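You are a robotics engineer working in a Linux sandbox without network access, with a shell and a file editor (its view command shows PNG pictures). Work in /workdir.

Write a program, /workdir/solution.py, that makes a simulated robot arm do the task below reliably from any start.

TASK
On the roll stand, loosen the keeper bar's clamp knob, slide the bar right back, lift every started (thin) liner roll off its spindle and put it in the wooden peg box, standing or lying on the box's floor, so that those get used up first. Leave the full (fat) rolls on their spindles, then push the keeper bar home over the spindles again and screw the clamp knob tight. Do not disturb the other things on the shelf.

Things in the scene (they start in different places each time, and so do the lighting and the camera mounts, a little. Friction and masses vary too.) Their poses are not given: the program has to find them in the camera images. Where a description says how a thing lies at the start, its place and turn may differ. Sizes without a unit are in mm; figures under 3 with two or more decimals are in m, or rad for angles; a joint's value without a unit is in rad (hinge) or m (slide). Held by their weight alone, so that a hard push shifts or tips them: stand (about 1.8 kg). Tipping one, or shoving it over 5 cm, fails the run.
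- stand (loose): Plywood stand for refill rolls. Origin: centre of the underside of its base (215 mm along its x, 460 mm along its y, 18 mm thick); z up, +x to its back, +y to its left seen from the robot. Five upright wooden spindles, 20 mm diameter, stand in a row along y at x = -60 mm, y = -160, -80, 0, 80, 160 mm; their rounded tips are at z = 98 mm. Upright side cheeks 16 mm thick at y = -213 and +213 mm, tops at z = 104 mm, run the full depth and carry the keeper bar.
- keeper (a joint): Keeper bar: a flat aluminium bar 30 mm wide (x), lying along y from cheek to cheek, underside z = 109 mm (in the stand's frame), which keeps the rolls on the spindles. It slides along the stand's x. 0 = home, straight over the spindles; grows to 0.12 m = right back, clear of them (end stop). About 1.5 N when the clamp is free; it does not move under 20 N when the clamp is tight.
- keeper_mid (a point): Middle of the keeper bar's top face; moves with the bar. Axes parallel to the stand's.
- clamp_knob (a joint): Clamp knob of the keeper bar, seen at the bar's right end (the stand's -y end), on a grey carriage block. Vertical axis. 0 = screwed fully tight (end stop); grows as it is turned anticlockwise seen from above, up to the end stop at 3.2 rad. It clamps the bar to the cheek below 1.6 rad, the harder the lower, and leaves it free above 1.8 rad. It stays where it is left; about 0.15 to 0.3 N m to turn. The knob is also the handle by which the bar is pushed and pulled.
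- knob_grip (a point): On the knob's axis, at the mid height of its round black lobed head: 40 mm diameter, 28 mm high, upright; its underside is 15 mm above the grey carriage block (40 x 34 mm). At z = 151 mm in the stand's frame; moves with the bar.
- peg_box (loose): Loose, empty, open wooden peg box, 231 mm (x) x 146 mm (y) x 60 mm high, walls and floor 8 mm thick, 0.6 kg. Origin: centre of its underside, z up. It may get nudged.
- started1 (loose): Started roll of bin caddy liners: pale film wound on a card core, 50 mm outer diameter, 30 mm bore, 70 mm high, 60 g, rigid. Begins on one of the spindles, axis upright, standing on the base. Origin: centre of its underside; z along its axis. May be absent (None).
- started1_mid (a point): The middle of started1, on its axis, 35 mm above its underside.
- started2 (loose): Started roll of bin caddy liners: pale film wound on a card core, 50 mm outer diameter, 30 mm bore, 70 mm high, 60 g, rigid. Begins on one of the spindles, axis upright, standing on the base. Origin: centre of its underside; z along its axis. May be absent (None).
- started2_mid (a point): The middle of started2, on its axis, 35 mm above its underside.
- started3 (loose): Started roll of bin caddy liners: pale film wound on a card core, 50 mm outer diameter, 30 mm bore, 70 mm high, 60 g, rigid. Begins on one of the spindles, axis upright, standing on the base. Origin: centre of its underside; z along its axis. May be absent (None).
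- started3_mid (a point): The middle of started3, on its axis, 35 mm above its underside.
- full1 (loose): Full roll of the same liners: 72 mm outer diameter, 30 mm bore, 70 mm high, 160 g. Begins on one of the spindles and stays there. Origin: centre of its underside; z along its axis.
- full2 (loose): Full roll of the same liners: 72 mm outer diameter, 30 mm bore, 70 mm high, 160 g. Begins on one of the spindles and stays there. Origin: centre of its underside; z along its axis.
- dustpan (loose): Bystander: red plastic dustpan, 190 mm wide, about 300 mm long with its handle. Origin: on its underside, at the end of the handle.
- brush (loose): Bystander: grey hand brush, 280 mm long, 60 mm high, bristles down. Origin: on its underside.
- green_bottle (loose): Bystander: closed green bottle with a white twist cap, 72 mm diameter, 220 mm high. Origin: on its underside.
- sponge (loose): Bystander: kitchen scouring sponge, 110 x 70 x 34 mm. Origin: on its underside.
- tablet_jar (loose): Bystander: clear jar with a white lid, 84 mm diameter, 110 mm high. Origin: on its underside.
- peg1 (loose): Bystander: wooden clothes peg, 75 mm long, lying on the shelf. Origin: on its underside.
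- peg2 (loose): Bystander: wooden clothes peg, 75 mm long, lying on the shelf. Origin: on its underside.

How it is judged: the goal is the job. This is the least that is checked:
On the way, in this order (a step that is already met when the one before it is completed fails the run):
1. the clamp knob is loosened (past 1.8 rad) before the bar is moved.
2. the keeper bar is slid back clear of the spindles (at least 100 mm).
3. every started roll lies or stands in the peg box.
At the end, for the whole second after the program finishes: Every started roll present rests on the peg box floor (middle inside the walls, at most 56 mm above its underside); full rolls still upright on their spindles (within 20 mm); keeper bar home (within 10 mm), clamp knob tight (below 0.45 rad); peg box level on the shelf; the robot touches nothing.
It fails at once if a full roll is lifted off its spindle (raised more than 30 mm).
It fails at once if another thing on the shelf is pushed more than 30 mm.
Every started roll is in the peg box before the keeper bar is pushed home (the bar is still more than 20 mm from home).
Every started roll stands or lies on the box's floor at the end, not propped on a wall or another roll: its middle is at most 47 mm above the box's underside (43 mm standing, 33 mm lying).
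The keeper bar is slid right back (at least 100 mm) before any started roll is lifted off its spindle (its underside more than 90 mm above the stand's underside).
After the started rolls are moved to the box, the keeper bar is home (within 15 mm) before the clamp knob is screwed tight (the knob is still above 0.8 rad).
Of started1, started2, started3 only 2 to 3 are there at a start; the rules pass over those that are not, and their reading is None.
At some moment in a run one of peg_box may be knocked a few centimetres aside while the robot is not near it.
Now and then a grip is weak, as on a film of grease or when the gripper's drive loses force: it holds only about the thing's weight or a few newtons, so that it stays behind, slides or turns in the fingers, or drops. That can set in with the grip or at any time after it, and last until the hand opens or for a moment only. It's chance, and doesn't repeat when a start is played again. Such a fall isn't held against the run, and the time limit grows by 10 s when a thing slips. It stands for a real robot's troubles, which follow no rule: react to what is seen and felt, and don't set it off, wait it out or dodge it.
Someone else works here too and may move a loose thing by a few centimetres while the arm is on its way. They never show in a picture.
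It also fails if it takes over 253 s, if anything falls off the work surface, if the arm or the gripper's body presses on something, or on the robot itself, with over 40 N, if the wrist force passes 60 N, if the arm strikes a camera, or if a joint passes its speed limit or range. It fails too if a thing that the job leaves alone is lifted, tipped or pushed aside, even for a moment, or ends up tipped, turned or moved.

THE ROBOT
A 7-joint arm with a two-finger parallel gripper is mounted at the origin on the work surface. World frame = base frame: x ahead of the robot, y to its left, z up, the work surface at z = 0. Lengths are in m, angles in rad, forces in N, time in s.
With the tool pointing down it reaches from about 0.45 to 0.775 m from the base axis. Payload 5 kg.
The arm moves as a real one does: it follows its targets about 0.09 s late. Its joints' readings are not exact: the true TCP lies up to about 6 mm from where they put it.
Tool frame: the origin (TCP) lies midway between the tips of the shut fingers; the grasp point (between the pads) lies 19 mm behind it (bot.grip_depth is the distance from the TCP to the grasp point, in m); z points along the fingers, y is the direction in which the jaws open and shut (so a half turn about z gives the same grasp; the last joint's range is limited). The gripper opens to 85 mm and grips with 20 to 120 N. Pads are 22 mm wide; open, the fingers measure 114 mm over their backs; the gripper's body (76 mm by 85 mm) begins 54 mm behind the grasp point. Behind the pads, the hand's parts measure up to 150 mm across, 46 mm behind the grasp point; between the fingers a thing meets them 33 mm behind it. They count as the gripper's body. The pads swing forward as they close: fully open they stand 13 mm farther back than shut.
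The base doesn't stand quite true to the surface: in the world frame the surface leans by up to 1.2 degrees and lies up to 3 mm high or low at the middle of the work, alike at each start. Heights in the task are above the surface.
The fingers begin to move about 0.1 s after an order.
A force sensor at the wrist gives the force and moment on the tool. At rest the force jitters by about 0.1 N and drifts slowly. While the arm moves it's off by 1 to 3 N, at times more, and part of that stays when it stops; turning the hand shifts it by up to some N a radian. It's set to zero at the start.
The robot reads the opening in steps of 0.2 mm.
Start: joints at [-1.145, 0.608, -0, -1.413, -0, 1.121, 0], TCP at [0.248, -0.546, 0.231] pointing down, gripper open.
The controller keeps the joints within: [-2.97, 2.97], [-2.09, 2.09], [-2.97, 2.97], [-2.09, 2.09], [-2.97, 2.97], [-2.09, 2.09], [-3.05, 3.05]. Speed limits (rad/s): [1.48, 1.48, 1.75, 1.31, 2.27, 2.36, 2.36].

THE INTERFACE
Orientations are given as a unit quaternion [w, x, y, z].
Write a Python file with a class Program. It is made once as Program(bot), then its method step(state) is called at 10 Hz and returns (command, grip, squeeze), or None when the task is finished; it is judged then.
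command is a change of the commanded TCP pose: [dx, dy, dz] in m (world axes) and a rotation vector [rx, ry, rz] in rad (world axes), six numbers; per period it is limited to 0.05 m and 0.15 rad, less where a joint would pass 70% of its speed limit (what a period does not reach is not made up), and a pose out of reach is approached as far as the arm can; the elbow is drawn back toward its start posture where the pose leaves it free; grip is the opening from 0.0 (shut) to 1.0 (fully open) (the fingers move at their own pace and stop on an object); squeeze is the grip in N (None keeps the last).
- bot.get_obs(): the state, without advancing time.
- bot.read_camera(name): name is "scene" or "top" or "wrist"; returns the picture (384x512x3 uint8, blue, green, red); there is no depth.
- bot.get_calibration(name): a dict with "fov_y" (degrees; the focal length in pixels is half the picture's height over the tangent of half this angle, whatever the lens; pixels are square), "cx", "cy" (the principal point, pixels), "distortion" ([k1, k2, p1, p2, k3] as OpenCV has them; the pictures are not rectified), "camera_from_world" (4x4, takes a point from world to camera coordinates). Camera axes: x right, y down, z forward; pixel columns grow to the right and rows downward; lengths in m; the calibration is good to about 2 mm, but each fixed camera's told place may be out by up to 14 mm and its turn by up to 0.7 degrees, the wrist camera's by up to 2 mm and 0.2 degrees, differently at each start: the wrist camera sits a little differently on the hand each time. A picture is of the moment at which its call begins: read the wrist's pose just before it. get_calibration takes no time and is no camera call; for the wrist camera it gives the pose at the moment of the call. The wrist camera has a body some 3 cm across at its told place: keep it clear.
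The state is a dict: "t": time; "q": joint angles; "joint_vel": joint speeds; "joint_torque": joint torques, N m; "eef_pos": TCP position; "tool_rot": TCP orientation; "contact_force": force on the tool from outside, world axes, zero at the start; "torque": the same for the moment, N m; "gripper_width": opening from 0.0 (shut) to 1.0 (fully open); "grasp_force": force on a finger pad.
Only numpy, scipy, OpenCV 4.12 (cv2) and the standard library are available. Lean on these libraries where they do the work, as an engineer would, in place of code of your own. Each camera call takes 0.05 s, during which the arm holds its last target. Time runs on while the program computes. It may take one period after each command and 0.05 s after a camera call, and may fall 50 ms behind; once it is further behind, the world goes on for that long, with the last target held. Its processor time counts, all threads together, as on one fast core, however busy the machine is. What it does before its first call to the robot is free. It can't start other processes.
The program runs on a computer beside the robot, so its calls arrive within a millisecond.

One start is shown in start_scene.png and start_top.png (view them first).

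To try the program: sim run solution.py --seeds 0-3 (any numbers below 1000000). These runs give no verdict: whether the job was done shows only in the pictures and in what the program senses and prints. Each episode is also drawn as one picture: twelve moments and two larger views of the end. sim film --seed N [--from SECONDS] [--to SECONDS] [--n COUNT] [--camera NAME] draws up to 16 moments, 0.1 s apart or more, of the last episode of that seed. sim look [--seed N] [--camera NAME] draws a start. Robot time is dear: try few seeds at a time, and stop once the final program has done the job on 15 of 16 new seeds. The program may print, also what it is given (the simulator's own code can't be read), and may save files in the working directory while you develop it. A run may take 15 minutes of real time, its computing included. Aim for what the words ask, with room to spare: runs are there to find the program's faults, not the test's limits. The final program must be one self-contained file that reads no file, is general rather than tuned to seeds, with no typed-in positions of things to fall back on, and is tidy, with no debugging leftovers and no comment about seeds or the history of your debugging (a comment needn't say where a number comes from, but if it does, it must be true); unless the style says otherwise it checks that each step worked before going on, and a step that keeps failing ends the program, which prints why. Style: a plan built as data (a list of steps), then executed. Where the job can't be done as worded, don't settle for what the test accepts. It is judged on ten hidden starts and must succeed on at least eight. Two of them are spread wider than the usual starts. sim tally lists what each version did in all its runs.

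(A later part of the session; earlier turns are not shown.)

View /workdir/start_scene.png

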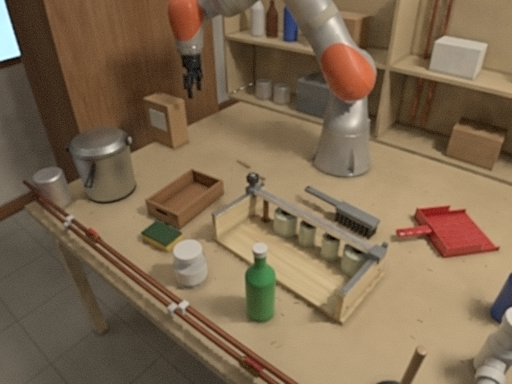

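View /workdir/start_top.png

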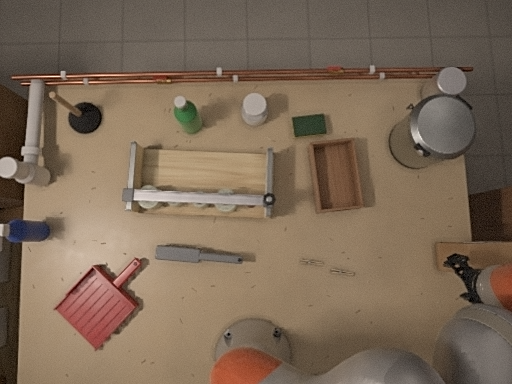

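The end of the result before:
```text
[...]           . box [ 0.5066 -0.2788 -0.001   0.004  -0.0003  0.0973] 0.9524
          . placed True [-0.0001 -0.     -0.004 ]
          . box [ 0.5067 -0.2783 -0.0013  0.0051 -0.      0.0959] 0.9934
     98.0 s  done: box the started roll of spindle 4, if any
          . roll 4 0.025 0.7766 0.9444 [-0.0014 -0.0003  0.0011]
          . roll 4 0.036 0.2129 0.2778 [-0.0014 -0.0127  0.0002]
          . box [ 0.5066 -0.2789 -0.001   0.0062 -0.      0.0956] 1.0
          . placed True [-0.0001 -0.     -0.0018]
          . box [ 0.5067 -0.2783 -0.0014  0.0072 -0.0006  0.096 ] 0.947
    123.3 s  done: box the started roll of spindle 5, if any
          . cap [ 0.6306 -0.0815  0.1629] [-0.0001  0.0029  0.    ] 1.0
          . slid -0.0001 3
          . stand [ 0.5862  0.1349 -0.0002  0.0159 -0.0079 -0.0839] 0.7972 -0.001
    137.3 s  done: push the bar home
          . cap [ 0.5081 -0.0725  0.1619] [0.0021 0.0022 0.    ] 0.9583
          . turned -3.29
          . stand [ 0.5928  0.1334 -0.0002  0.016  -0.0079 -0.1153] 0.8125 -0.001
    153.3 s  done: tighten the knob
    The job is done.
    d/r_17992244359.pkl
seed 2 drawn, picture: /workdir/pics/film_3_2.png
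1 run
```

```bash
cd /workdir; cat > lg.py <<'E'
import pickle,glob,sys,numpy as np,cv2
np.set_printoptions(precision=1,suppress=True,linewidth=170,floatmode='fixed')
f=sys.argv[1]; f=sorted(glob.glob('d/r_*'))[int(f)] if not f.endswith('pkl') else f
rec,log=pickle.load(open(f,'rb'))
a=sys.argv[2:]
if a[0]=='pics':
    t0,t1=(float(a[1]),float(a[2])) if len(a)>1 else (0,999)
    ims=[cv2.putText(np.where(r['clear'][...,None]>0,r['pic'],r['pic']//2+np.uint8([60,0,0])),'%d %.1f'%(i,r['t']),(5,20),0,.6,(0,0,255),2) for i,r in enumerate(rec) if t0<=r['t']<=t1]
    while len(ims)%4: ims.append(ims[0]*0)
    cv2.imwrite('m.png',np.vstack([np.hstack(ims[i:i+4]) for i in range(0,len(ims),4)]))
else:
  for s in log:
    if (np.linalg.norm(s['contact_force'])>float(a[1]) if a[0]=='F' else float(a[0])<=s['t']<=float(a[1])): print('%.1f'%s['t'],s['eef_pos']*1000,'%.2f'%s['q'][6],s['contact_force'],'%.2f'%s['torque'][2],'%.1f %.1f'%(s['gripper_width']*85,s['grasp_force']))
E
python3 lg.py -1 F 11; echo; python3 lg.py -1 56 70; python3 lg.py -1 pics 45 124
```

View /workdir/m.png

View /workdir/pics/film_3_2.png

```text
41.2 [629.3 -81.4 132.7] -0.04 [-7.5  0.8 10.6] -0.00 38.6 60.5
41.3 [629.9 -81.4 132.7] -0.04 [-7.7  1.8 10.6] 0.10 38.6 60.6
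41.4 [630.6 -81.5 132.8] -0.04 [-7.8  2.4  9.9] 0.16 38.6 60.6
41.5 [631.2 -81.5 132.8] -0.04 [-7.5  2.4  9.1] 0.16 38.6 60.6
41.6 [631.2 -81.5 132.8] -0.04 [-7.6  2.5  9.4] 0.15 38.6 60.6
41.7 [631.2 -81.5 132.8] -0.04 [-7.7  2.4  9.2] 0.16 38.6 60.6
68.2 [ 429.4 -276.2   40.6] -0.63 [-11.8   2.0  38.5] 0.04 49.6 28.6
68.3 [ 429.3 -276.3   40.6] -0.63 [-11.5   3.2  37.0] 0.03 49.6 28.3
68.4 [ 429.5 -276.2   40.9] -0.63 [-6.5  1.7 19.9] 0.02 49.6 27.3
68.5 [ 429.5 -276.2   40.9] -0.63 [-6.3  1.6 19.3] 0.03 49.6 27.3
68.6 [ 429.5 -276.2   40.9] -0.63 [-6.2  1.6 19.5] 0.03 49.6 27.3
92.8 [ 510.4 -278.7   42.1] -0.56 [-7.9  1.8 23.4] 0.04 49.4 27.8
92.9 [ 510.4 -278.7   42.1] -0.56 [-7.6  3.1 23.6] 0.05 49.4 27.7
93.0 [ 510.5 -278.7   42.3] -0.56 [-3.8  1.7 11.2] 0.03 49.4 26.9
93.1 [ 510.5 -278.6   42.3] -0.57 [-3.9  1.6 10.6] 0.05 49.4 26.9
93.2 [ 510.5 -278.6   42.3] -0.57 [-4.1  1.6 11.1] 0.02 49.4 26.9
118.2 [ 574.2 -272.7   44.3] -0.51 [-5.6  0.4 14.8] 0.02 49.2 27.0
118.3 [ 574.2 -272.8   44.3] -0.51 [-6.2  2.0 16.0] 0.04 49.2 27.0
150.1 [508.3 -71.6 130.7] 1.29 [-6.0  2.7  9.4] 1.96 38.6 61.4

56.0 [520.0  59.4  73.2] 1.75 [-0.4 -0.8 -0.4] 0.01 75.1 0.0
56.1 [520.0  59.4  68.6] 1.75 [ 0.0 -0.6  0.5] -0.01 75.1 0.0
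56.2 [520.0  59.4  64.0] 1.75 [ 0.3  0.7 -0.2] 0.00 75.1 0.0
56.3 [520.0  59.4  59.4] 1.75 [-0.2 -0.7 -0.5] 0.01 75.1 0.0
56.4 [519.9  59.4  56.2] 1.75 [-0.2  0.2 -0.8] 0.01 75.1 0.0
56.5 [520.0  59.4  55.9] 1.76 [-0.3  0.1 -0.4] 0.03 75.1 0.0
56.6 [520.0  59.4  55.9] 1.76 [-0.1  0.1  0.1] 0.02 75.1 0.0
56.7 [520.0  59.4  55.9] 1.76 [-0.3 -0.1 -0.2] 0.01 62.2 0.0
56.8 [520.0  59.4  55.9] 1.76 [ 0.0  0.1 -0.3] 0.01 60.0 0.0
56.9 [520.0  59.4  55.9] 1.76 [-0.1 -0.1 -0.0] -0.02 56.9 0.0
57.0 [520.0  59.4  55.9] 1.76 [-0.2 -0.2 -0.3] 0.01 54.1 0.0
57.1 [520.1  59.4  55.9] 1.76 [ 0.5 -0.1  0.5] 0.00 51.0 0.4
57.2 [520.3  59.4  56.1] 1.76 [-1.3 -0.4  9.4] -0.01 49.8 19.1
57.3 [520.2  59.4  56.2] 1.76 [-1.3 -0.6  9.2] -0.04 49.6 24.3
57.4 [520.2  59.4  56.2] 1.76 [-0.6 -0.5  5.4] -0.04 49.6 24.9
57.5 [520.2  59.4  56.3] 1.76 [ 0.5 -0.5  2.5] -0.02 49.6 25.4
57.6 [520.2  59.4  56.3] 1.76 [ 0.9 -0.6  1.4] -0.01 49.6 25.6
57.7 [520.2  59.4  56.3] 1.76 [ 0.8 -0.3  1.1] -0.01 49.6 25.7
57.8 [520.0  59.4  56.7] 1.76 [-0.1  0.2 -0.7] -0.00 49.6 26.0
57.9 [520.0  59.4  58.5] 1.76 [-0.5 -0.7 -0.7] 0.01 49.6 26.0
58.0 [520.0  59.4  62.5] 1.76 [-0.4 -0.2 -0.9] -0.00 49.6 26.0
58.1 [520.0  59.4  68.4] 1.76 [-0.0  0.4 -1.3] -0.00 49.6 26.0
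58.2 [520.0  59.4  76.1] 1.76 [ 0.0 -0.6 -1.3] 0.00 49.6 26.0
58.3 [520.0  59.4  85.3] 1.76 [ 0.0 -0.2 -0.7] -0.00 49.6 26.0
58.4 [520.0  59.4  95.6] 1.76 [ 0.1 -0.5 -0.0] -0.00 49.6 26.0
58.5 [520.1  59.4 107.0] 1.76 [-0.1 -0.1 -0.1] -0.01 49.6 26.0
58.6 [520.1  59.4 119.0] 1.76 [ 0.1 -0.1 -0.6] 0.01 49.6 26.0
58.7 [520.1  59.4 131.5] 1.76 [-0.5 -0.4 -0.5] 0.01 49.6 26.0
58.8 [520.1  59.4 144.2] 1.76 [-0.1  0.6 -0.8] -0.01 49.6 26.0
58.9 [520.1  59.4 156.8] 1.76 [-0.8  0.2 -1.3] 0.01 49.6 26.0
59.0 [520.1  59.4 169.1] 1.76 [-0.1 -0.7 -0.9] -0.02 49.6 26.0
59.1 [520.1  59.4 180.9] 1.76 [-0.1 -0.2 -0.7] 0.01 49.6 26.0
59.2 [520.1  59.4 191.8] 1.76 [-0.3 -0.9 -0.4] -0.01 49.6 26.0
59.3 [520.1  59.4 201.6] 1.76 [-0.1 -0.5 -0.4] 0.02 49.6 26.0
59.4 [520.1  59.4 210.1] 1.76 [-0.4 -0.8 -1.0] 0.01 49.6 26.0
59.5 [520.1  59.4 217.1] 1.76 [-0.5 -0.3  0.2] -0.01 49.6 26.0
59.6 [520.1  59.4 222.1] 1.76 [-0.2 -0.4 -0.4] 0.00 49.6 26.0
59.7 [520.1  59.4 225.1] 1.76 [-0.4 -0.0 -0.3] -0.00 49.6 26.0
59.8 [520.1  59.4 226.1] 1.76 [-0.2 -0.4 -0.4] -0.02 49.6 26.0
59.9 [520.0  59.4 226.2] 1.76 [ 0.0 -0.1 -0.6] -0.00 49.6 26.0
60.0 [519.9  58.9 226.3] 1.76 [-0.1  0.3 -1.1] 0.01 49.6 26.0
60.1 [518.9  56.1 226.6] 1.75 [-0.4  0.7 -0.5] -0.01 49.6 26.0
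60.2 [516.9  50.1 227.1] 1.74 [ 0.3  0.3 -0.5] 0.01 49.6 26.0
60.3 [514.0  41.1 228.0] 1.71 [-0.6  0.3 -0.1] -0.00 49.6 26.0
60.4 [510.2  29.6 229.1] 1.68 [0.2 0.0 0.5] -0.00 49.6 26.0
60.5 [505.7  16.0 230.4] 1.64 [-0.6  0.2 -0.8] 0.00 49.6 26.0
60.6 [500.6   0.6 231.8] 1.60 [ 0.2  0.5 -0.4] -0.01 49.6 26.0
60.7 [495.1 -16.1 233.4] 1.55 [ 0.5  0.3 -0.6] -0.00 49.6 26.0
60.8 [489.2 -33.7 235.1] 1.50 [ 0.4 -0.5  0.3] 0.00 49.6 26.0
60.9 [483.2 -51.8 236.8] 1.45 [-0.4 -0.0  0.2] 0.00 49.6 26.0
61.0 [477.2 -70.0 238.6] 1.39 [-0.3 -0.7 -0.9] 0.01 49.6 26.0
61.1 [471.3 -88.0 240.3] 1.34 [ 0.9 -0.7 -0.8] -0.01 49.6 26.0
61.2 [ 465.5 -105.2  241.9] 1.29 [-0.3  0.7 -0.3] 0.00 49.6 26.0
61.3 [ 460.1 -121.3  243.4] 1.24 [-0.4 -0.2 -0.7] -0.01 49.6 26.0
61.4 [ 455.2 -135.9  244.8] 1.19 [-0.7 -0.4 -0.4] -0.01 49.6 26.0
61.5 [ 451.0 -148.6  246.0] 1.16 [ 0.0 -1.0 -0.5] 0.01 49.6 26.0
61.6 [ 447.5 -158.9  247.0] 1.12 [ 0.3 -0.3 -0.5] -0.01 49.6 26.0
61.7 [ 445.0 -166.5  247.7] 1.10 [-0.3 -0.3 -0.4] 0.01 49.6 26.0
61.8 [ 443.5 -171.0  248.1] 1.09 [-0.1 -0.4 -0.5] -0.01 49.6 26.0
61.9 [ 442.9 -172.6  248.3] 1.08 [-0.1 -0.4 -0.5] 0.01 49.6 26.0
62.0 [ 442.9 -172.7  248.3] 1.08 [ 0.3 -0.1 -0.4] 0.01 49.6 26.0
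62.2 [ 442.9 -172.9  248.1] 1.08 [ 0.3  0.0 -0.4] -0.02 49.6 26.0
62.3 [ 442.8 -173.8  247.3] 1.07 [ 0.1  0.0 -0.7] -0.01 49.6 26.0
62.4 [ 442.5 -175.8  245.5] 1.03 [ 0.1 -0.0 -0.5] -0.02 49.6 26.0
62.5 [ 442.1 -178.9  242.8] 0.98 [ 0.0  0.0 -0.7] 0.01 49.6 26.0
62.6 [ 441.6 -182.8  239.4] 0.92 [-0.4 -0.0  0.4] 0.02 49.6 26.0
62.7 [ 441.0 -187.6  235.2] 0.84 [-0.2  0.1 -0.9] 0.01 49.6 26.0
62.8 [ 440.3 -193.0  230.4] 0.75 [ 0.3  0.2 -0.3] 0.00 49.6 26.0
62.9 [ 439.6 -199.0  225.1] 0.66 [ 1.1  0.8 -0.4] 0.01 49.6 26.0
63.0 [ 438.7 -205.4  219.5] 0.55 [-0.4  1.3 -0.5] 0.00 49.6 26.0
63.1 [ 437.9 -212.1  213.5] 0.44 [0.2 0.0 0.0] 0.01 49.6 26.0
63.2 [ 437.0 -219.0  207.4] 0.33 [ 0.2  0.2 -0.5] -0.01 49.6 26.0
63.3 [ 436.1 -226.1  201.2] 0.22 [-1.5  0.2 -0.5] -0.01 49.6 26.0
63.4 [ 435.2 -233.0  195.0] 0.11 [-0.3 -0.4 -0.3] 0.00 49.6 26.0
63.5 [ 434.3 -239.9  189.0] 0.00 [ 0.5 -0.3 -0.1] -0.02 49.6 26.0
63.6 [ 433.5 -246.5  183.2] -0.10 [ 0.9  0.3 -0.5] 0.00 49.6 26.0
63.7 [ 432.6 -252.7  177.7] -0.20 [ 0.5  0.2 -0.9] 0.01 49.6 26.0
63.8 [ 431.9 -258.4  172.6] -0.29 [-0.5  0.4 -0.8] -0.01 49.6 26.0
63.9 [ 431.2 -263.5  168.1] -0.37 [-0.1  0.1  0.0] 0.00 49.6 26.0
64.0 [ 430.7 -267.9  164.2] -0.44 [-0.4  0.5 -0.2] -0.00 49.6 26.0
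64.1 [ 430.2 -271.5  161.1] -0.49 [-0.2 -0.3 -0.5] -0.01 49.6 26.0
64.2 [ 429.9 -274.0  158.8] -0.53 [-0.3  0.3 -0.5] -0.00 49.6 26.0
64.3 [ 429.7 -275.5  157.5] -0.56 [ 0.5  0.2 -0.6] 0.00 49.6 26.0
64.4 [ 429.6 -276.1  157.0] -0.57 [-0.0  0.1 -0.6] -0.01 49.6 26.0
64.5 [ 429.6 -276.1  157.0] -0.57 [-0.1 -0.1 -0.5] 0.00 49.6 26.0
64.6 [ 429.7 -276.2  155.4] -0.58 [-0.5  0.4  0.5] -0.01 49.6 26.0
64.7 [ 429.7 -276.1  150.8] -0.58 [-0.0 -0.0 -0.5] 0.00 49.6 26.0
64.8 [ 429.7 -276.1  145.8] -0.58 [0.1 0.2 0.3] -0.02 49.6 26.0
64.9 [ 429.7 -276.1  140.8] -0.58 [0.4 0.1 0.2] -0.01 49.6 26.0
65.0 [ 429.7 -276.1  135.8] -0.58 [-0.2 -0.2 -0.7] -0.01 49.6 26.0
65.1 [ 429.7 -276.1  130.8] -0.59 [ 0.6  0.3 -1.0] 0.02 49.6 26.0
65.2 [ 429.7 -276.1  125.8] -0.59 [-0.7  0.6 -0.3] 0.01 49.6 26.0
65.3 [ 429.7 -276.1  120.8] -0.59 [-0.1  0.2 -0.5] 0.00 49.6 26.0
65.4 [ 429.7 -276.1  115.8] -0.59 [-1.1 -0.4 -0.4] -0.01 49.6 26.0
65.5 [ 429.7 -276.1  110.8] -0.59 [-0.4 -0.2 -0.8] -0.01 49.6 26.0
65.6 [ 429.7 -276.1  105.8] -0.59 [-0.4  0.7 -0.5] -0.00 49.6 26.0
65.7 [ 429.7 -276.1  100.8] -0.59 [-0.0 -0.2 -0.5] 0.00 49.6 26.0
65.8 [ 429.7 -276.1   95.8] -0.60 [ 0.1  0.8 -0.1] 0.01 49.6 26.0
65.9 [ 429.7 -276.1   90.8] -0.60 [ 0.5  0.2 -0.7] -0.01 49.6 26.0
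66.0 [ 429.7 -276.1   85.8] -0.60 [ 0.3  0.5 -0.5] -0.01 49.6 26.0
66.1 [ 429.7 -276.1   80.8] -0.60 [ 0.2 -0.1 -0.9] -0.00 49.6 26.0
66.2 [ 429.7 -276.1   75.8] -0.60 [ 0.0  0.3 -0.6] 0.02 49.6 26.0
66.3 [ 429.7 -276.1   70.8] -0.60 [ 0.1  0.2 -0.8] -0.00 49.6 26.0
66.4 [ 429.7 -276.1   65.8] -0.60 [ 0.3 -0.1 -0.6] 0.00 49.6 26.0
66.5 [ 429.7 -276.1   60.8] -0.60 [-0.0  0.1 -0.9] -0.01 49.6 26.0
66.6 [ 429.6 -276.1   57.4] -0.61 [ 0.0  0.1 -1.0] 0.01 49.6 26.0
66.7 [ 429.6 -276.1   57.0] -0.61 [ 0.2  0.5 -0.8] 0.02 49.6 26.0
66.8 [ 429.7 -276.1   56.6] -0.61 [ 0.0  0.5 -0.3] -0.00 49.6 26.0
66.9 [ 429.7 -276.1   55.6] -0.61 [-0.4  0.1 -0.6] -0.01 49.6 26.0
67.0 [ 429.7 -276.1   54.4] -0.61 [-0.3  0.2 -0.5] 0.01 49.6 26.0
67.1 [ 429.7 -276.1   53.2] -0.61 [-0.3  0.5 -0.9] 0.02 49.6 26.0
67.2 [ 429.7 -276.1   52.0] -0.62 [-0.1  0.5 -0.7] 0.01 49.6 26.0
67.3 [ 429.7 -276.1   50.8] -0.62 [ 0.0  0.3 -0.3] 0.00 49.6 26.0
67.4 [ 429.7 -276.1   49.7] -0.62 [ 0.1  0.4 -0.7] 0.01 49.6 26.0
67.5 [ 429.7 -276.1   48.5] -0.62 [-0.5  0.3 -0.9] -0.01 49.6 26.0
67.6 [ 429.7 -276.1   47.3] -0.62 [-0.1 -0.1 -0.4] 0.00 49.6 26.0
67.7 [ 429.6 -276.1   46.1] -0.62 [ 0.1  0.1 -1.0] -0.00 49.6 26.0
67.8 [ 429.6 -276.1   45.0] -0.62 [-0.1 -0.1 -0.3] 0.01 49.6 26.0
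67.9 [ 429.7 -276.1   43.8] -0.62 [ 0.3  0.4 -0.5] 0.00 49.6 26.0
68.0 [ 429.7 -276.1   42.6] -0.63 [ 0.2 -0.2 -0.8] -0.01 49.6 26.0
68.1 [ 429.6 -276.1   41.4] -0.63 [-0.5  0.5 -0.2] 0.01 49.6 26.0
68.2 [ 429.4 -276.2   40.6] -0.63 [-11.8   2.0  38.5] 0.04 49.6 28.6
68.3 [ 429.3 -276.3   40.6] -0.63 [-11.5   3.2  37.0] 0.03 49.6 28.3
68.4 [ 429.5 -276.2   40.9] -0.63 [-6.5  1.7 19.9] 0.02 49.6 27.3
68.5 [ 429.5 -276.2   40.9] -0.63 [-6.3  1.6 19.3] 0.03 49.6 27.3
68.6 [ 429.5 -276.2   40.9] -0.63 [-6.2  1.6 19.5] 0.03 49.6 27.3
68.7 [ 429.7 -276.1   40.7] -0.63 [0.1 0.5 0.0] -0.01 62.4 0.0
68.8 [ 429.7 -276.1   40.6] -0.63 [-0.1  0.3 -0.1] -0.00 64.1 0.0
68.9 [ 429.7 -276.1   40.6] -0.64 [ 0.2  0.1 -0.0] 0.01 64.1 0.0
69.0 [ 429.6 -276.1   41.3] -0.64 [ 0.2  0.3 -0.0] 0.01 64.1 0.0
69.1 [ 429.6 -276.1   44.7] -0.64 [-0.0 -0.2 -0.6] 0.00 64.1 0.0
69.2 [ 429.6 -276.1   51.9] -0.64 [ 0.1  0.5 -1.1] 0.00 64.1 0.0
69.3 [ 429.6 -276.1   62.5] -0.64 [-0.2  0.2  0.2] -0.01 64.1 0.0
69.4 [ 429.6 -276.1   75.7] -0.64 [-0.5  1.1 -0.6] -0.01 64.1 0.0
69.5 [ 429.7 -276.2   91.1] -0.64 [-0.0 -0.1 -0.4] -0.02 64.1 0.0
69.6 [ 429.7 -276.2  107.9] -0.64 [-0.0  0.5 -0.4] 0.01 64.1 0.0
69.7 [ 429.7 -276.2  125.5] -0.65 [-0.3 -0.3  0.6] -0.01 64.1 0.0
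69.8 [ 429.8 -276.2  143.3] -0.65 [ 0.4  0.1 -0.1] 0.02 64.1 0.0
69.9 [ 429.8 -276.2  160.6] -0.65 [ 0.3  0.8 -1.3] 0.00 64.1 0.0
70.0 [ 429.8 -276.2  176.8] -0.65 [-0.0  0.0 -0.0] 0.01 64.1 0.0
```

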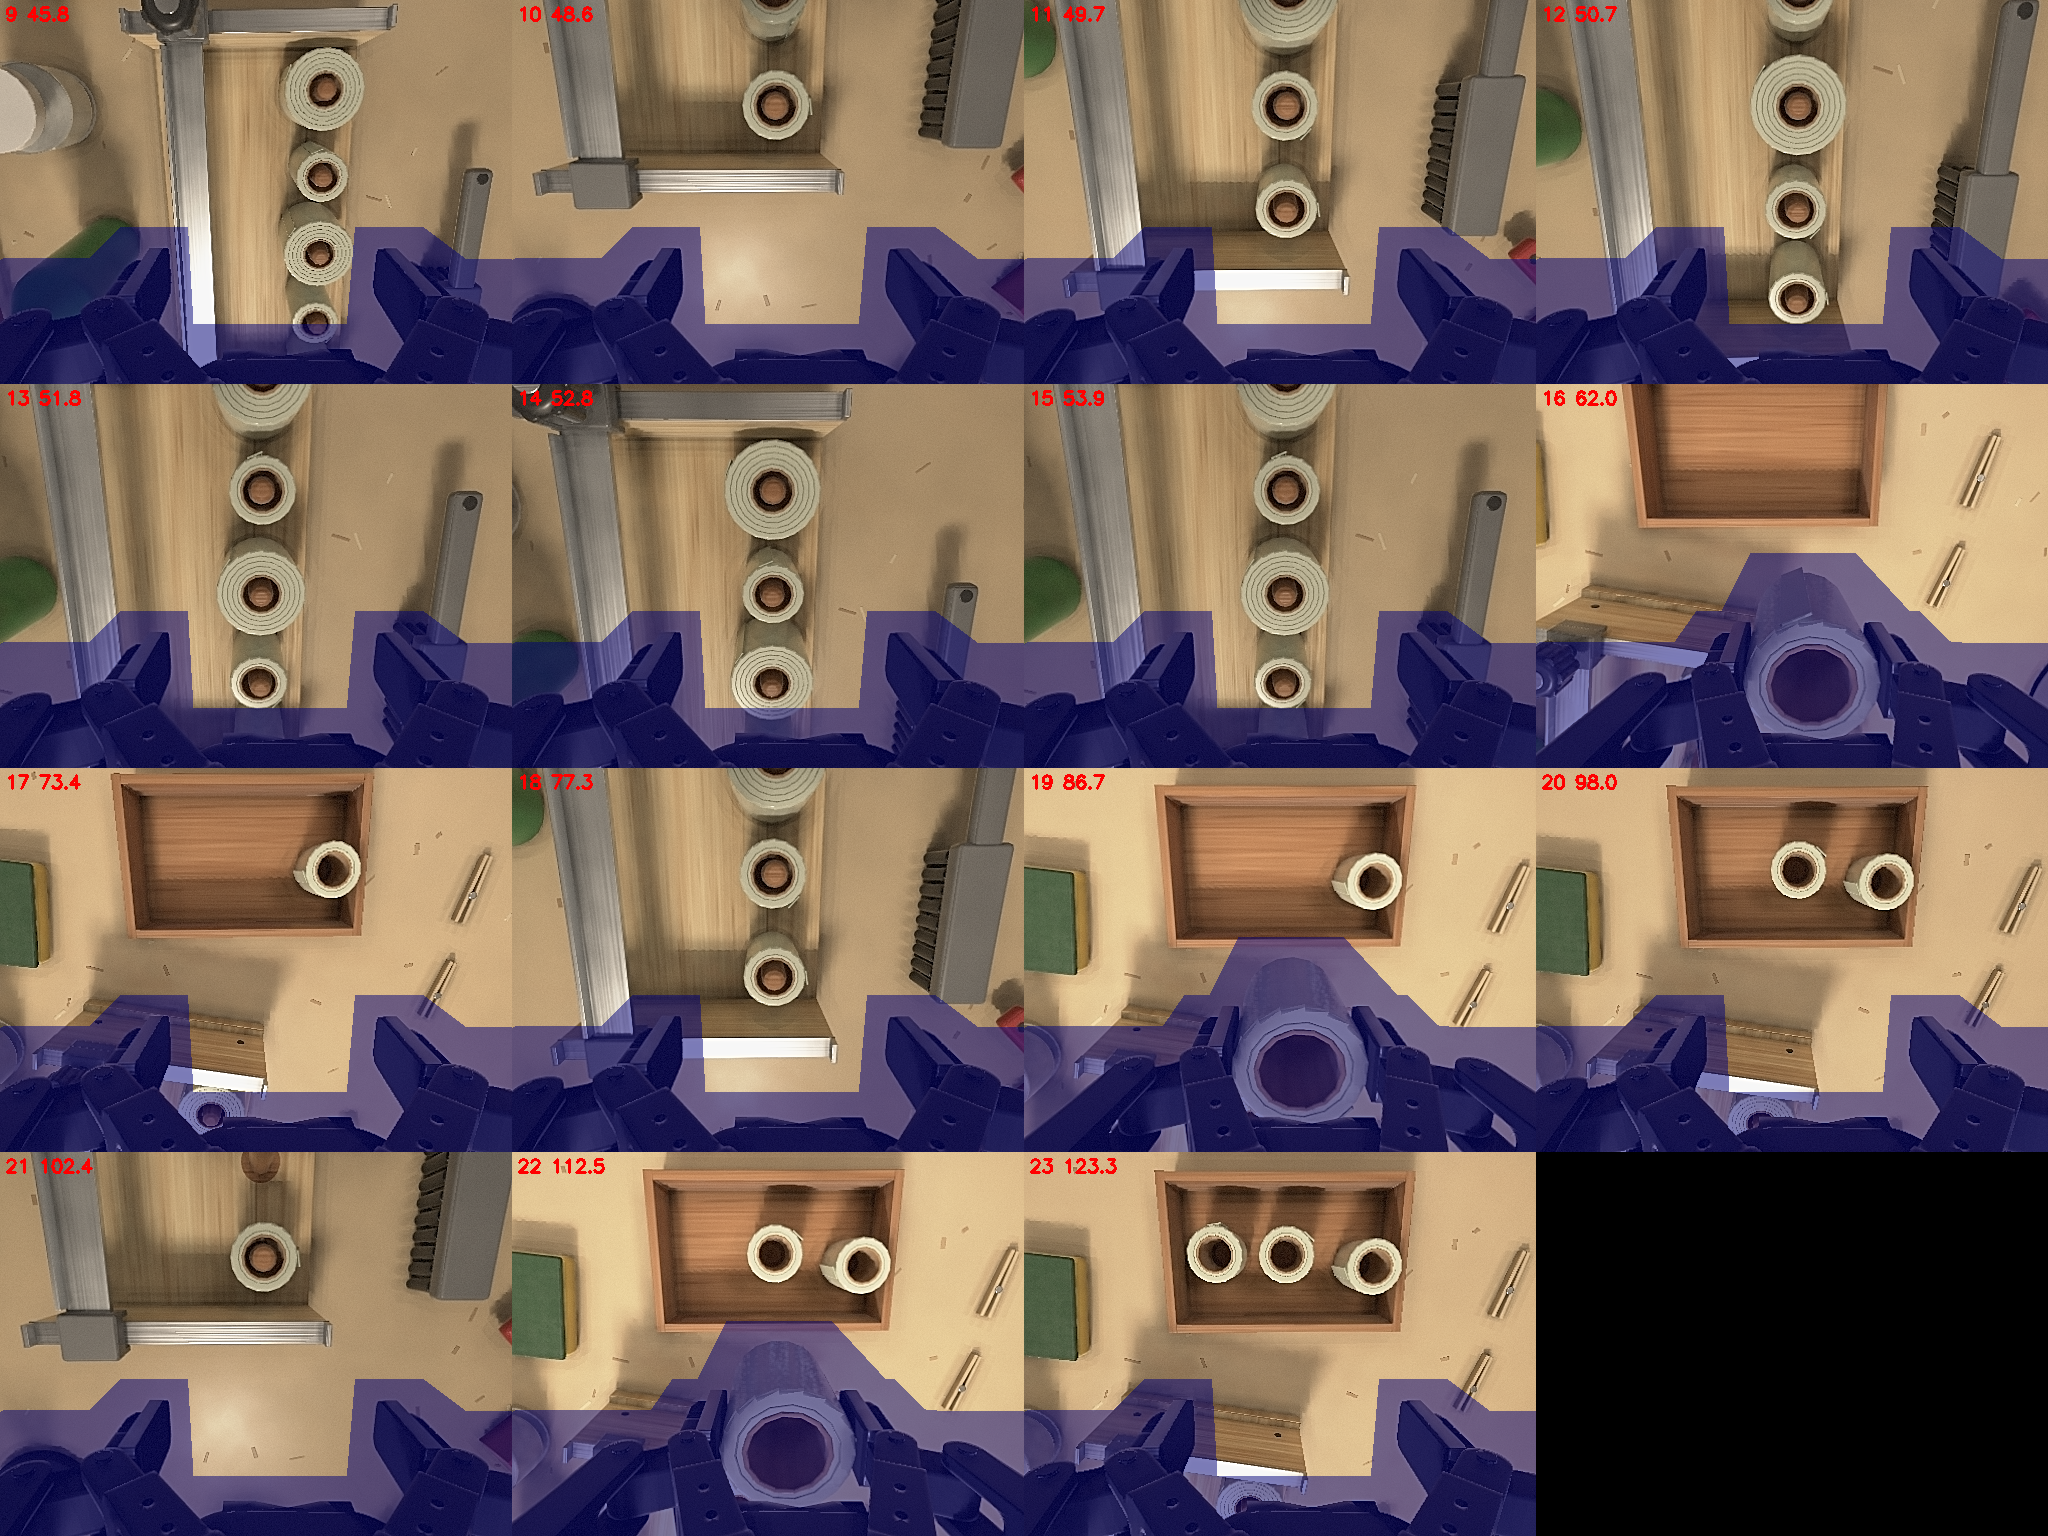

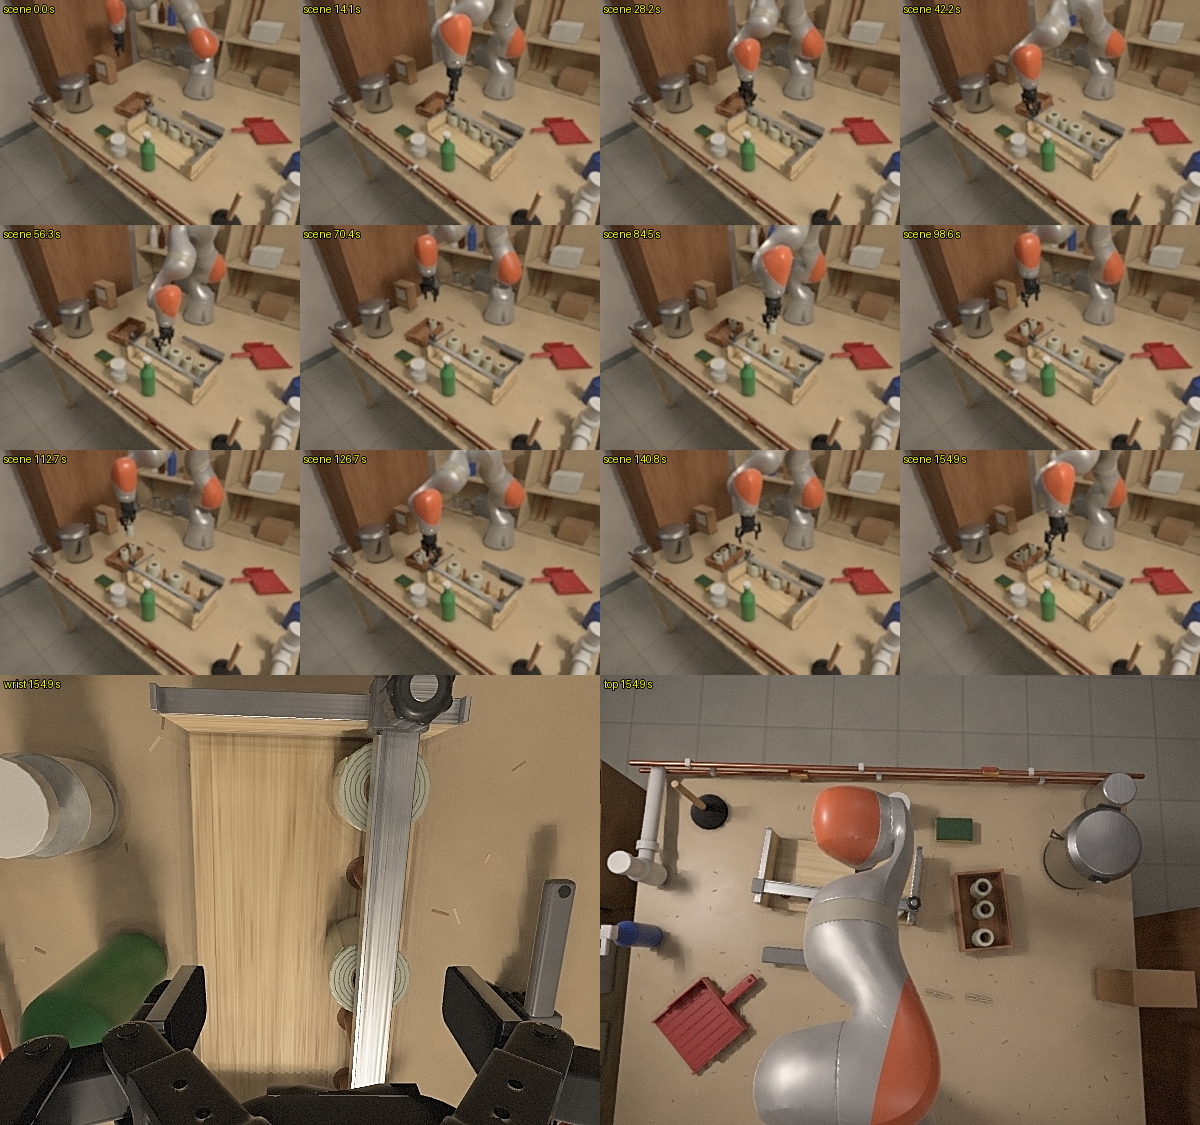

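```bash
cd /workdir; cat > ld.py <<'E'
import pickle,glob,sys,time
from full import *
import full
full.dbg=lambda *a:print(' .',*a)
np.set_printoptions(precision=4,suppress=True,linewidth=170)
def load(f):
    f=sorted(glob.glob('d/r_*'))[f] if isinstance(f,int) else f
    return pickle.load(open(f,'rb'))
def mk(r,mask=True):
    v=View(r['pic'],dict(fov_y=2*np.degrees(np.arctan(192/r['focal'])),cx=r['centre'][0],cy=r['centre'][1],distortion=r['dist'],camera_from_world=r['ext']))
    if mask: v.clear=r['clear'].copy()
    return v
def draw(v,items,k=2):
    im=cv2.resize(v.picture,None,fx=k,fy=k,interpolation=cv2.INTER_CUBIC)
    for pose,edges in items:
      for e in edges:
        for p in v.project(to_world(pose,e.points)): cv2.circle(im,tuple(np.int32(np.clip((p+.5)*k-.5,-1e4,1e4)*8)),10,(255,0,0),-1,cv2.LINE_AA,3)
    return im
def sheet(ims,n=2):
    while len(ims)%n: ims.append(ims[0]*0)
    cv2.imwrite('m.png',np.vstack([np.hstack(ims[i:i+n]) for i in range(0,len(ims),n)]))
E
cat > t3.py <<'E'
from ld import *
rec,log=load(-1)
r=rec[13];v=mk(r);top=to_world(r['stand'],(-.0604,-.0795,.088))
for rad in np.arange(10,29,1.):
    px=v.project(circle_edge(top,rad/1000,None).points)[None]
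    print(rad,[round(float(np.nanmedian(v.sample(c,px))),3) for c in (FILM,RED,GREY,BRIGHT)])
ims=[]
for i in (16,23,12):
    v=mk(rec[i],False); ims.append(draw(v,[])); ims.append(cv2.resize(cv2.applyColorMap(np.clip((v.channel(FILM)+.7)/.8*255,0,255).astype(np.uint8),cv2.COLORMAP_TURBO),None,fx=2,fy=2))
sheet(ims)
E
python3 t3.py
```

View /workdir/m.png

```text
10.0 [-0.379, 0.304, -0.4, 1.18]
11.0 [-0.473, 0.387, -0.466, 1.046]
12.0 [-0.573, 0.471, -0.565, 0.972]
13.0 [-0.608, 0.489, -0.633, 0.98]
14.0 [-0.497, 0.382, -0.536, 1.117]
15.0 [-0.292, 0.211, -0.336, 1.352]
16.0 [-0.229, 0.158, -0.277, 1.44]
17.0 [-0.161, 0.102, -0.211, 1.506]
18.0 [-0.123, 0.068, -0.177, 1.529]
19.0 [-0.114, 0.055, -0.177, 1.505]
20.0 [-0.102, 0.046, -0.163, 1.523]
21.0 [-0.098, 0.044, -0.156, 1.538]
22.0 [-0.098, 0.045, -0.156, 1.54]
23.0 [-0.099, 0.048, -0.153, 1.542]
24.0 [-0.112, 0.06, -0.163, 1.534]
25.0 [-0.174, 0.103, -0.24, 1.455]
26.0 [-0.254, 0.161, -0.336, 1.362]
27.0 [-0.284, 0.184, -0.357, 1.346]
28.0 [-0.292, 0.191, -0.366, 1.353]
```

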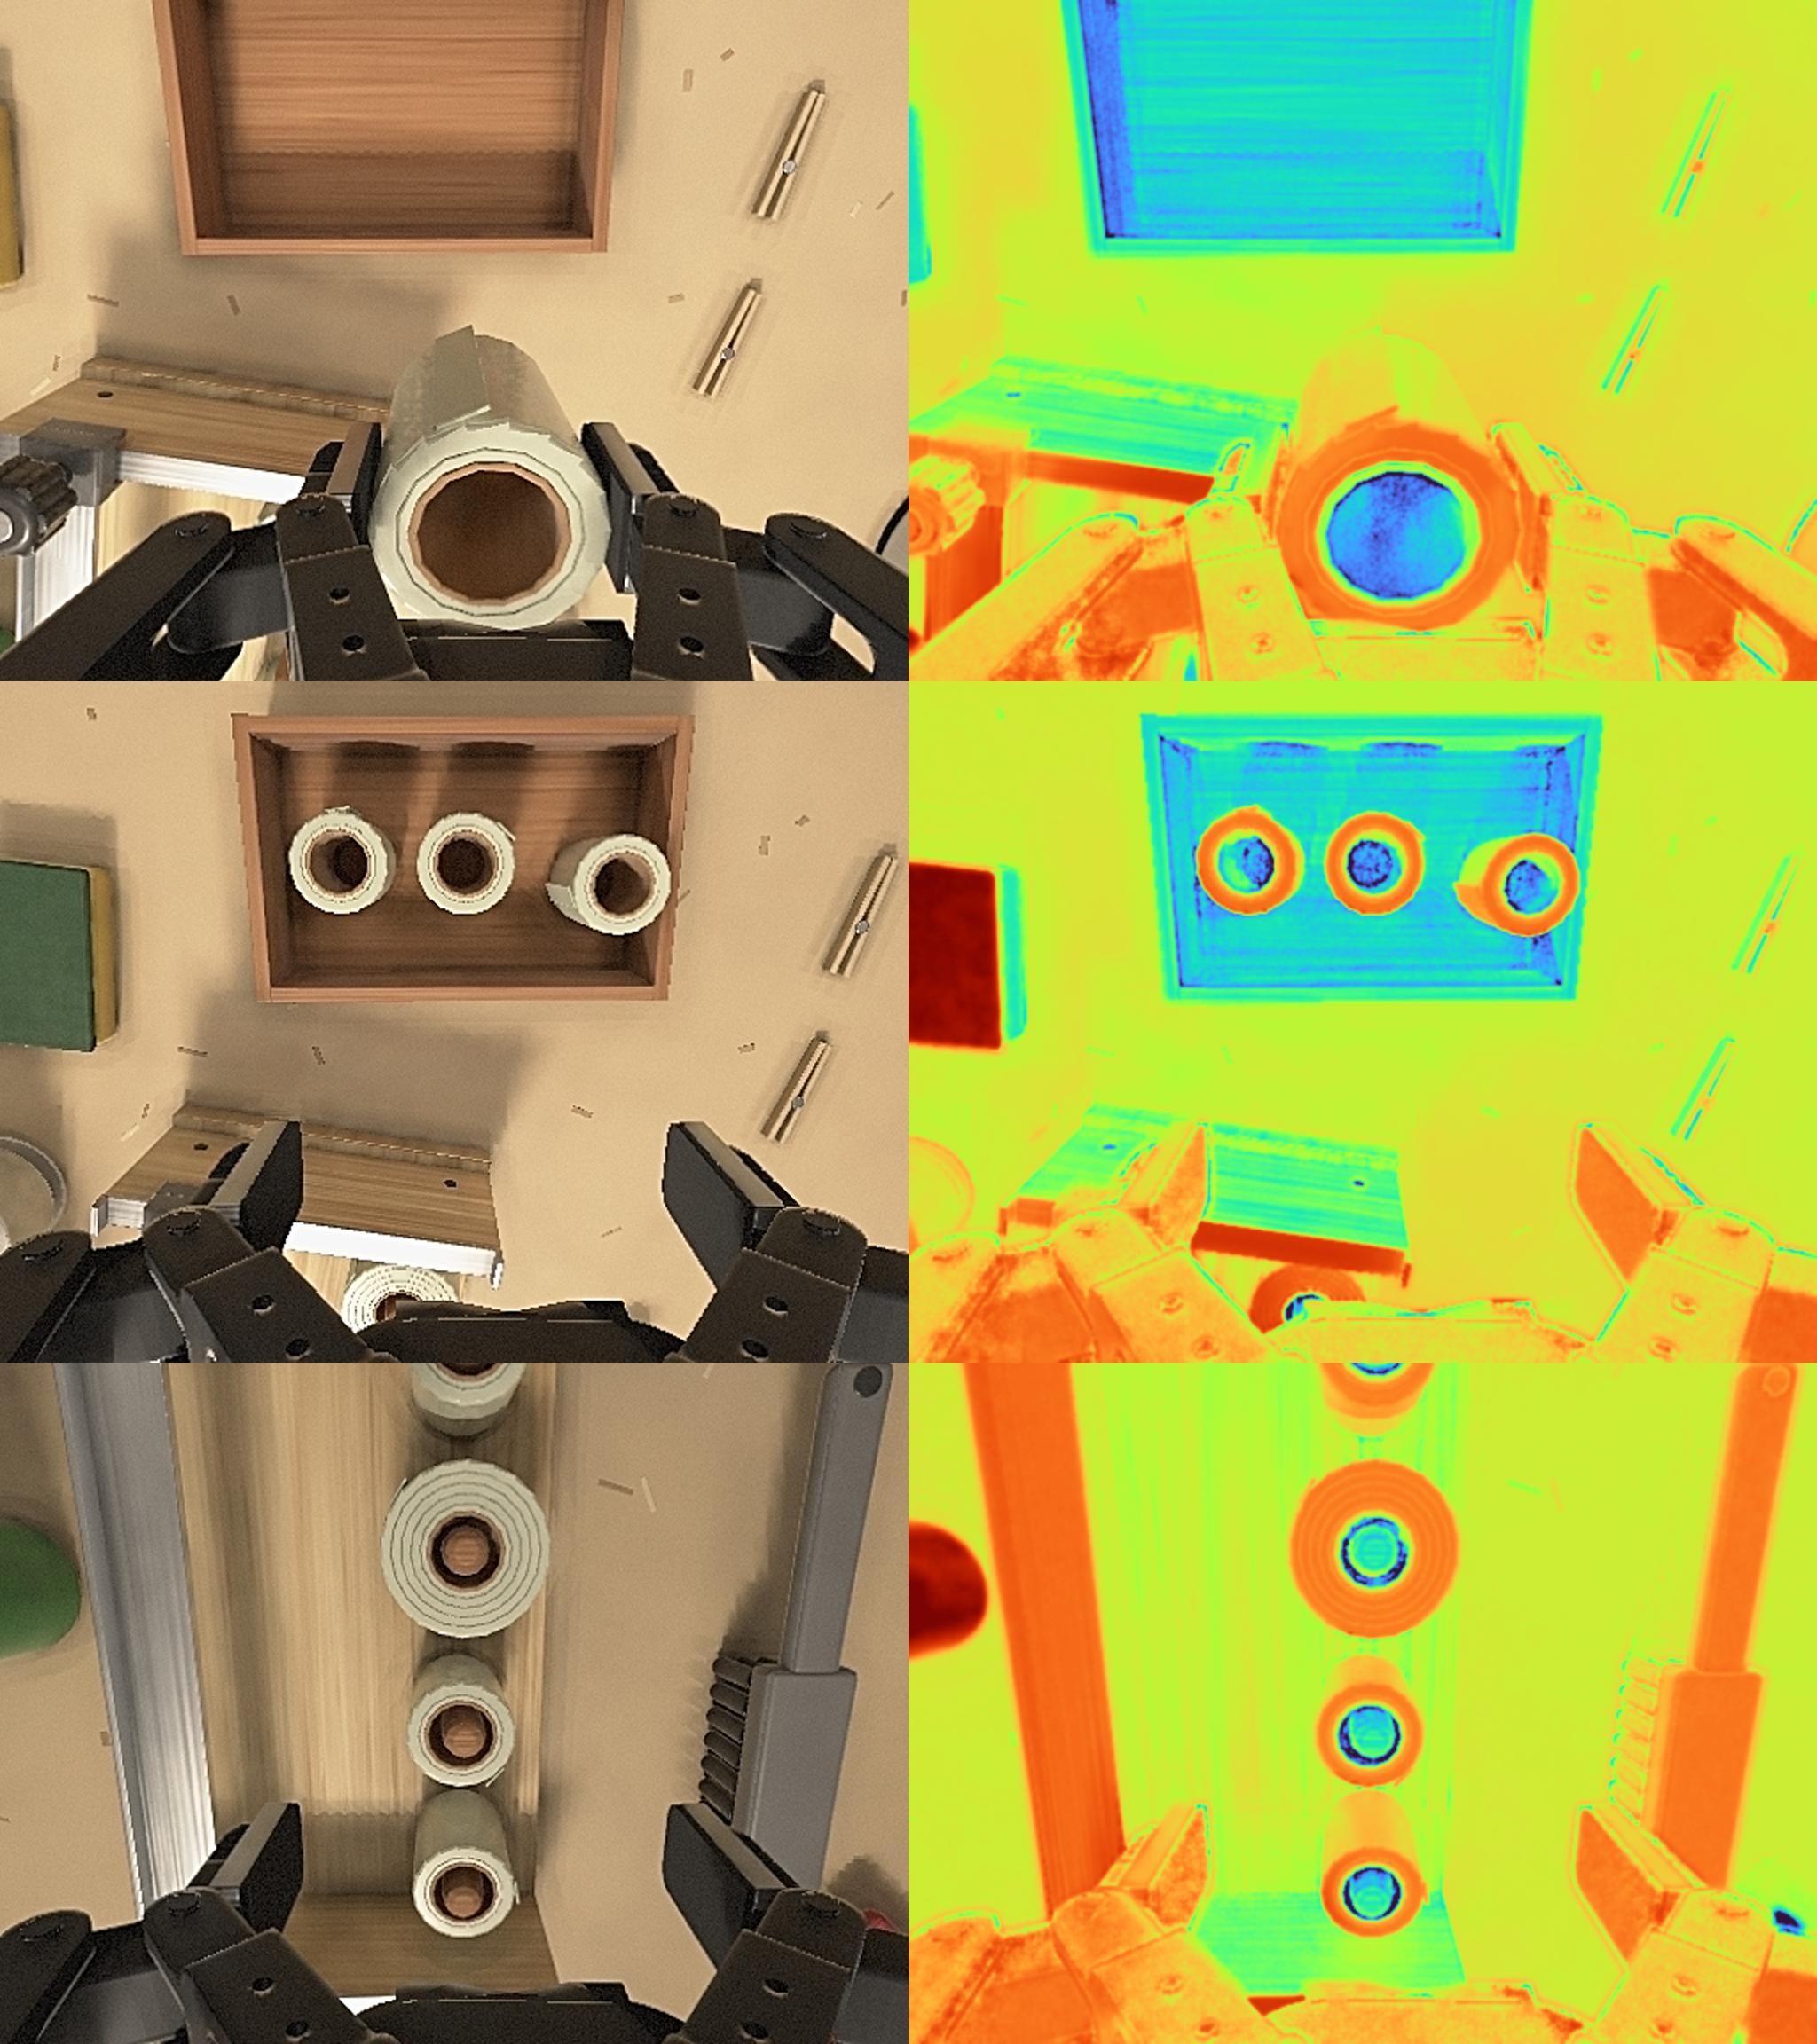

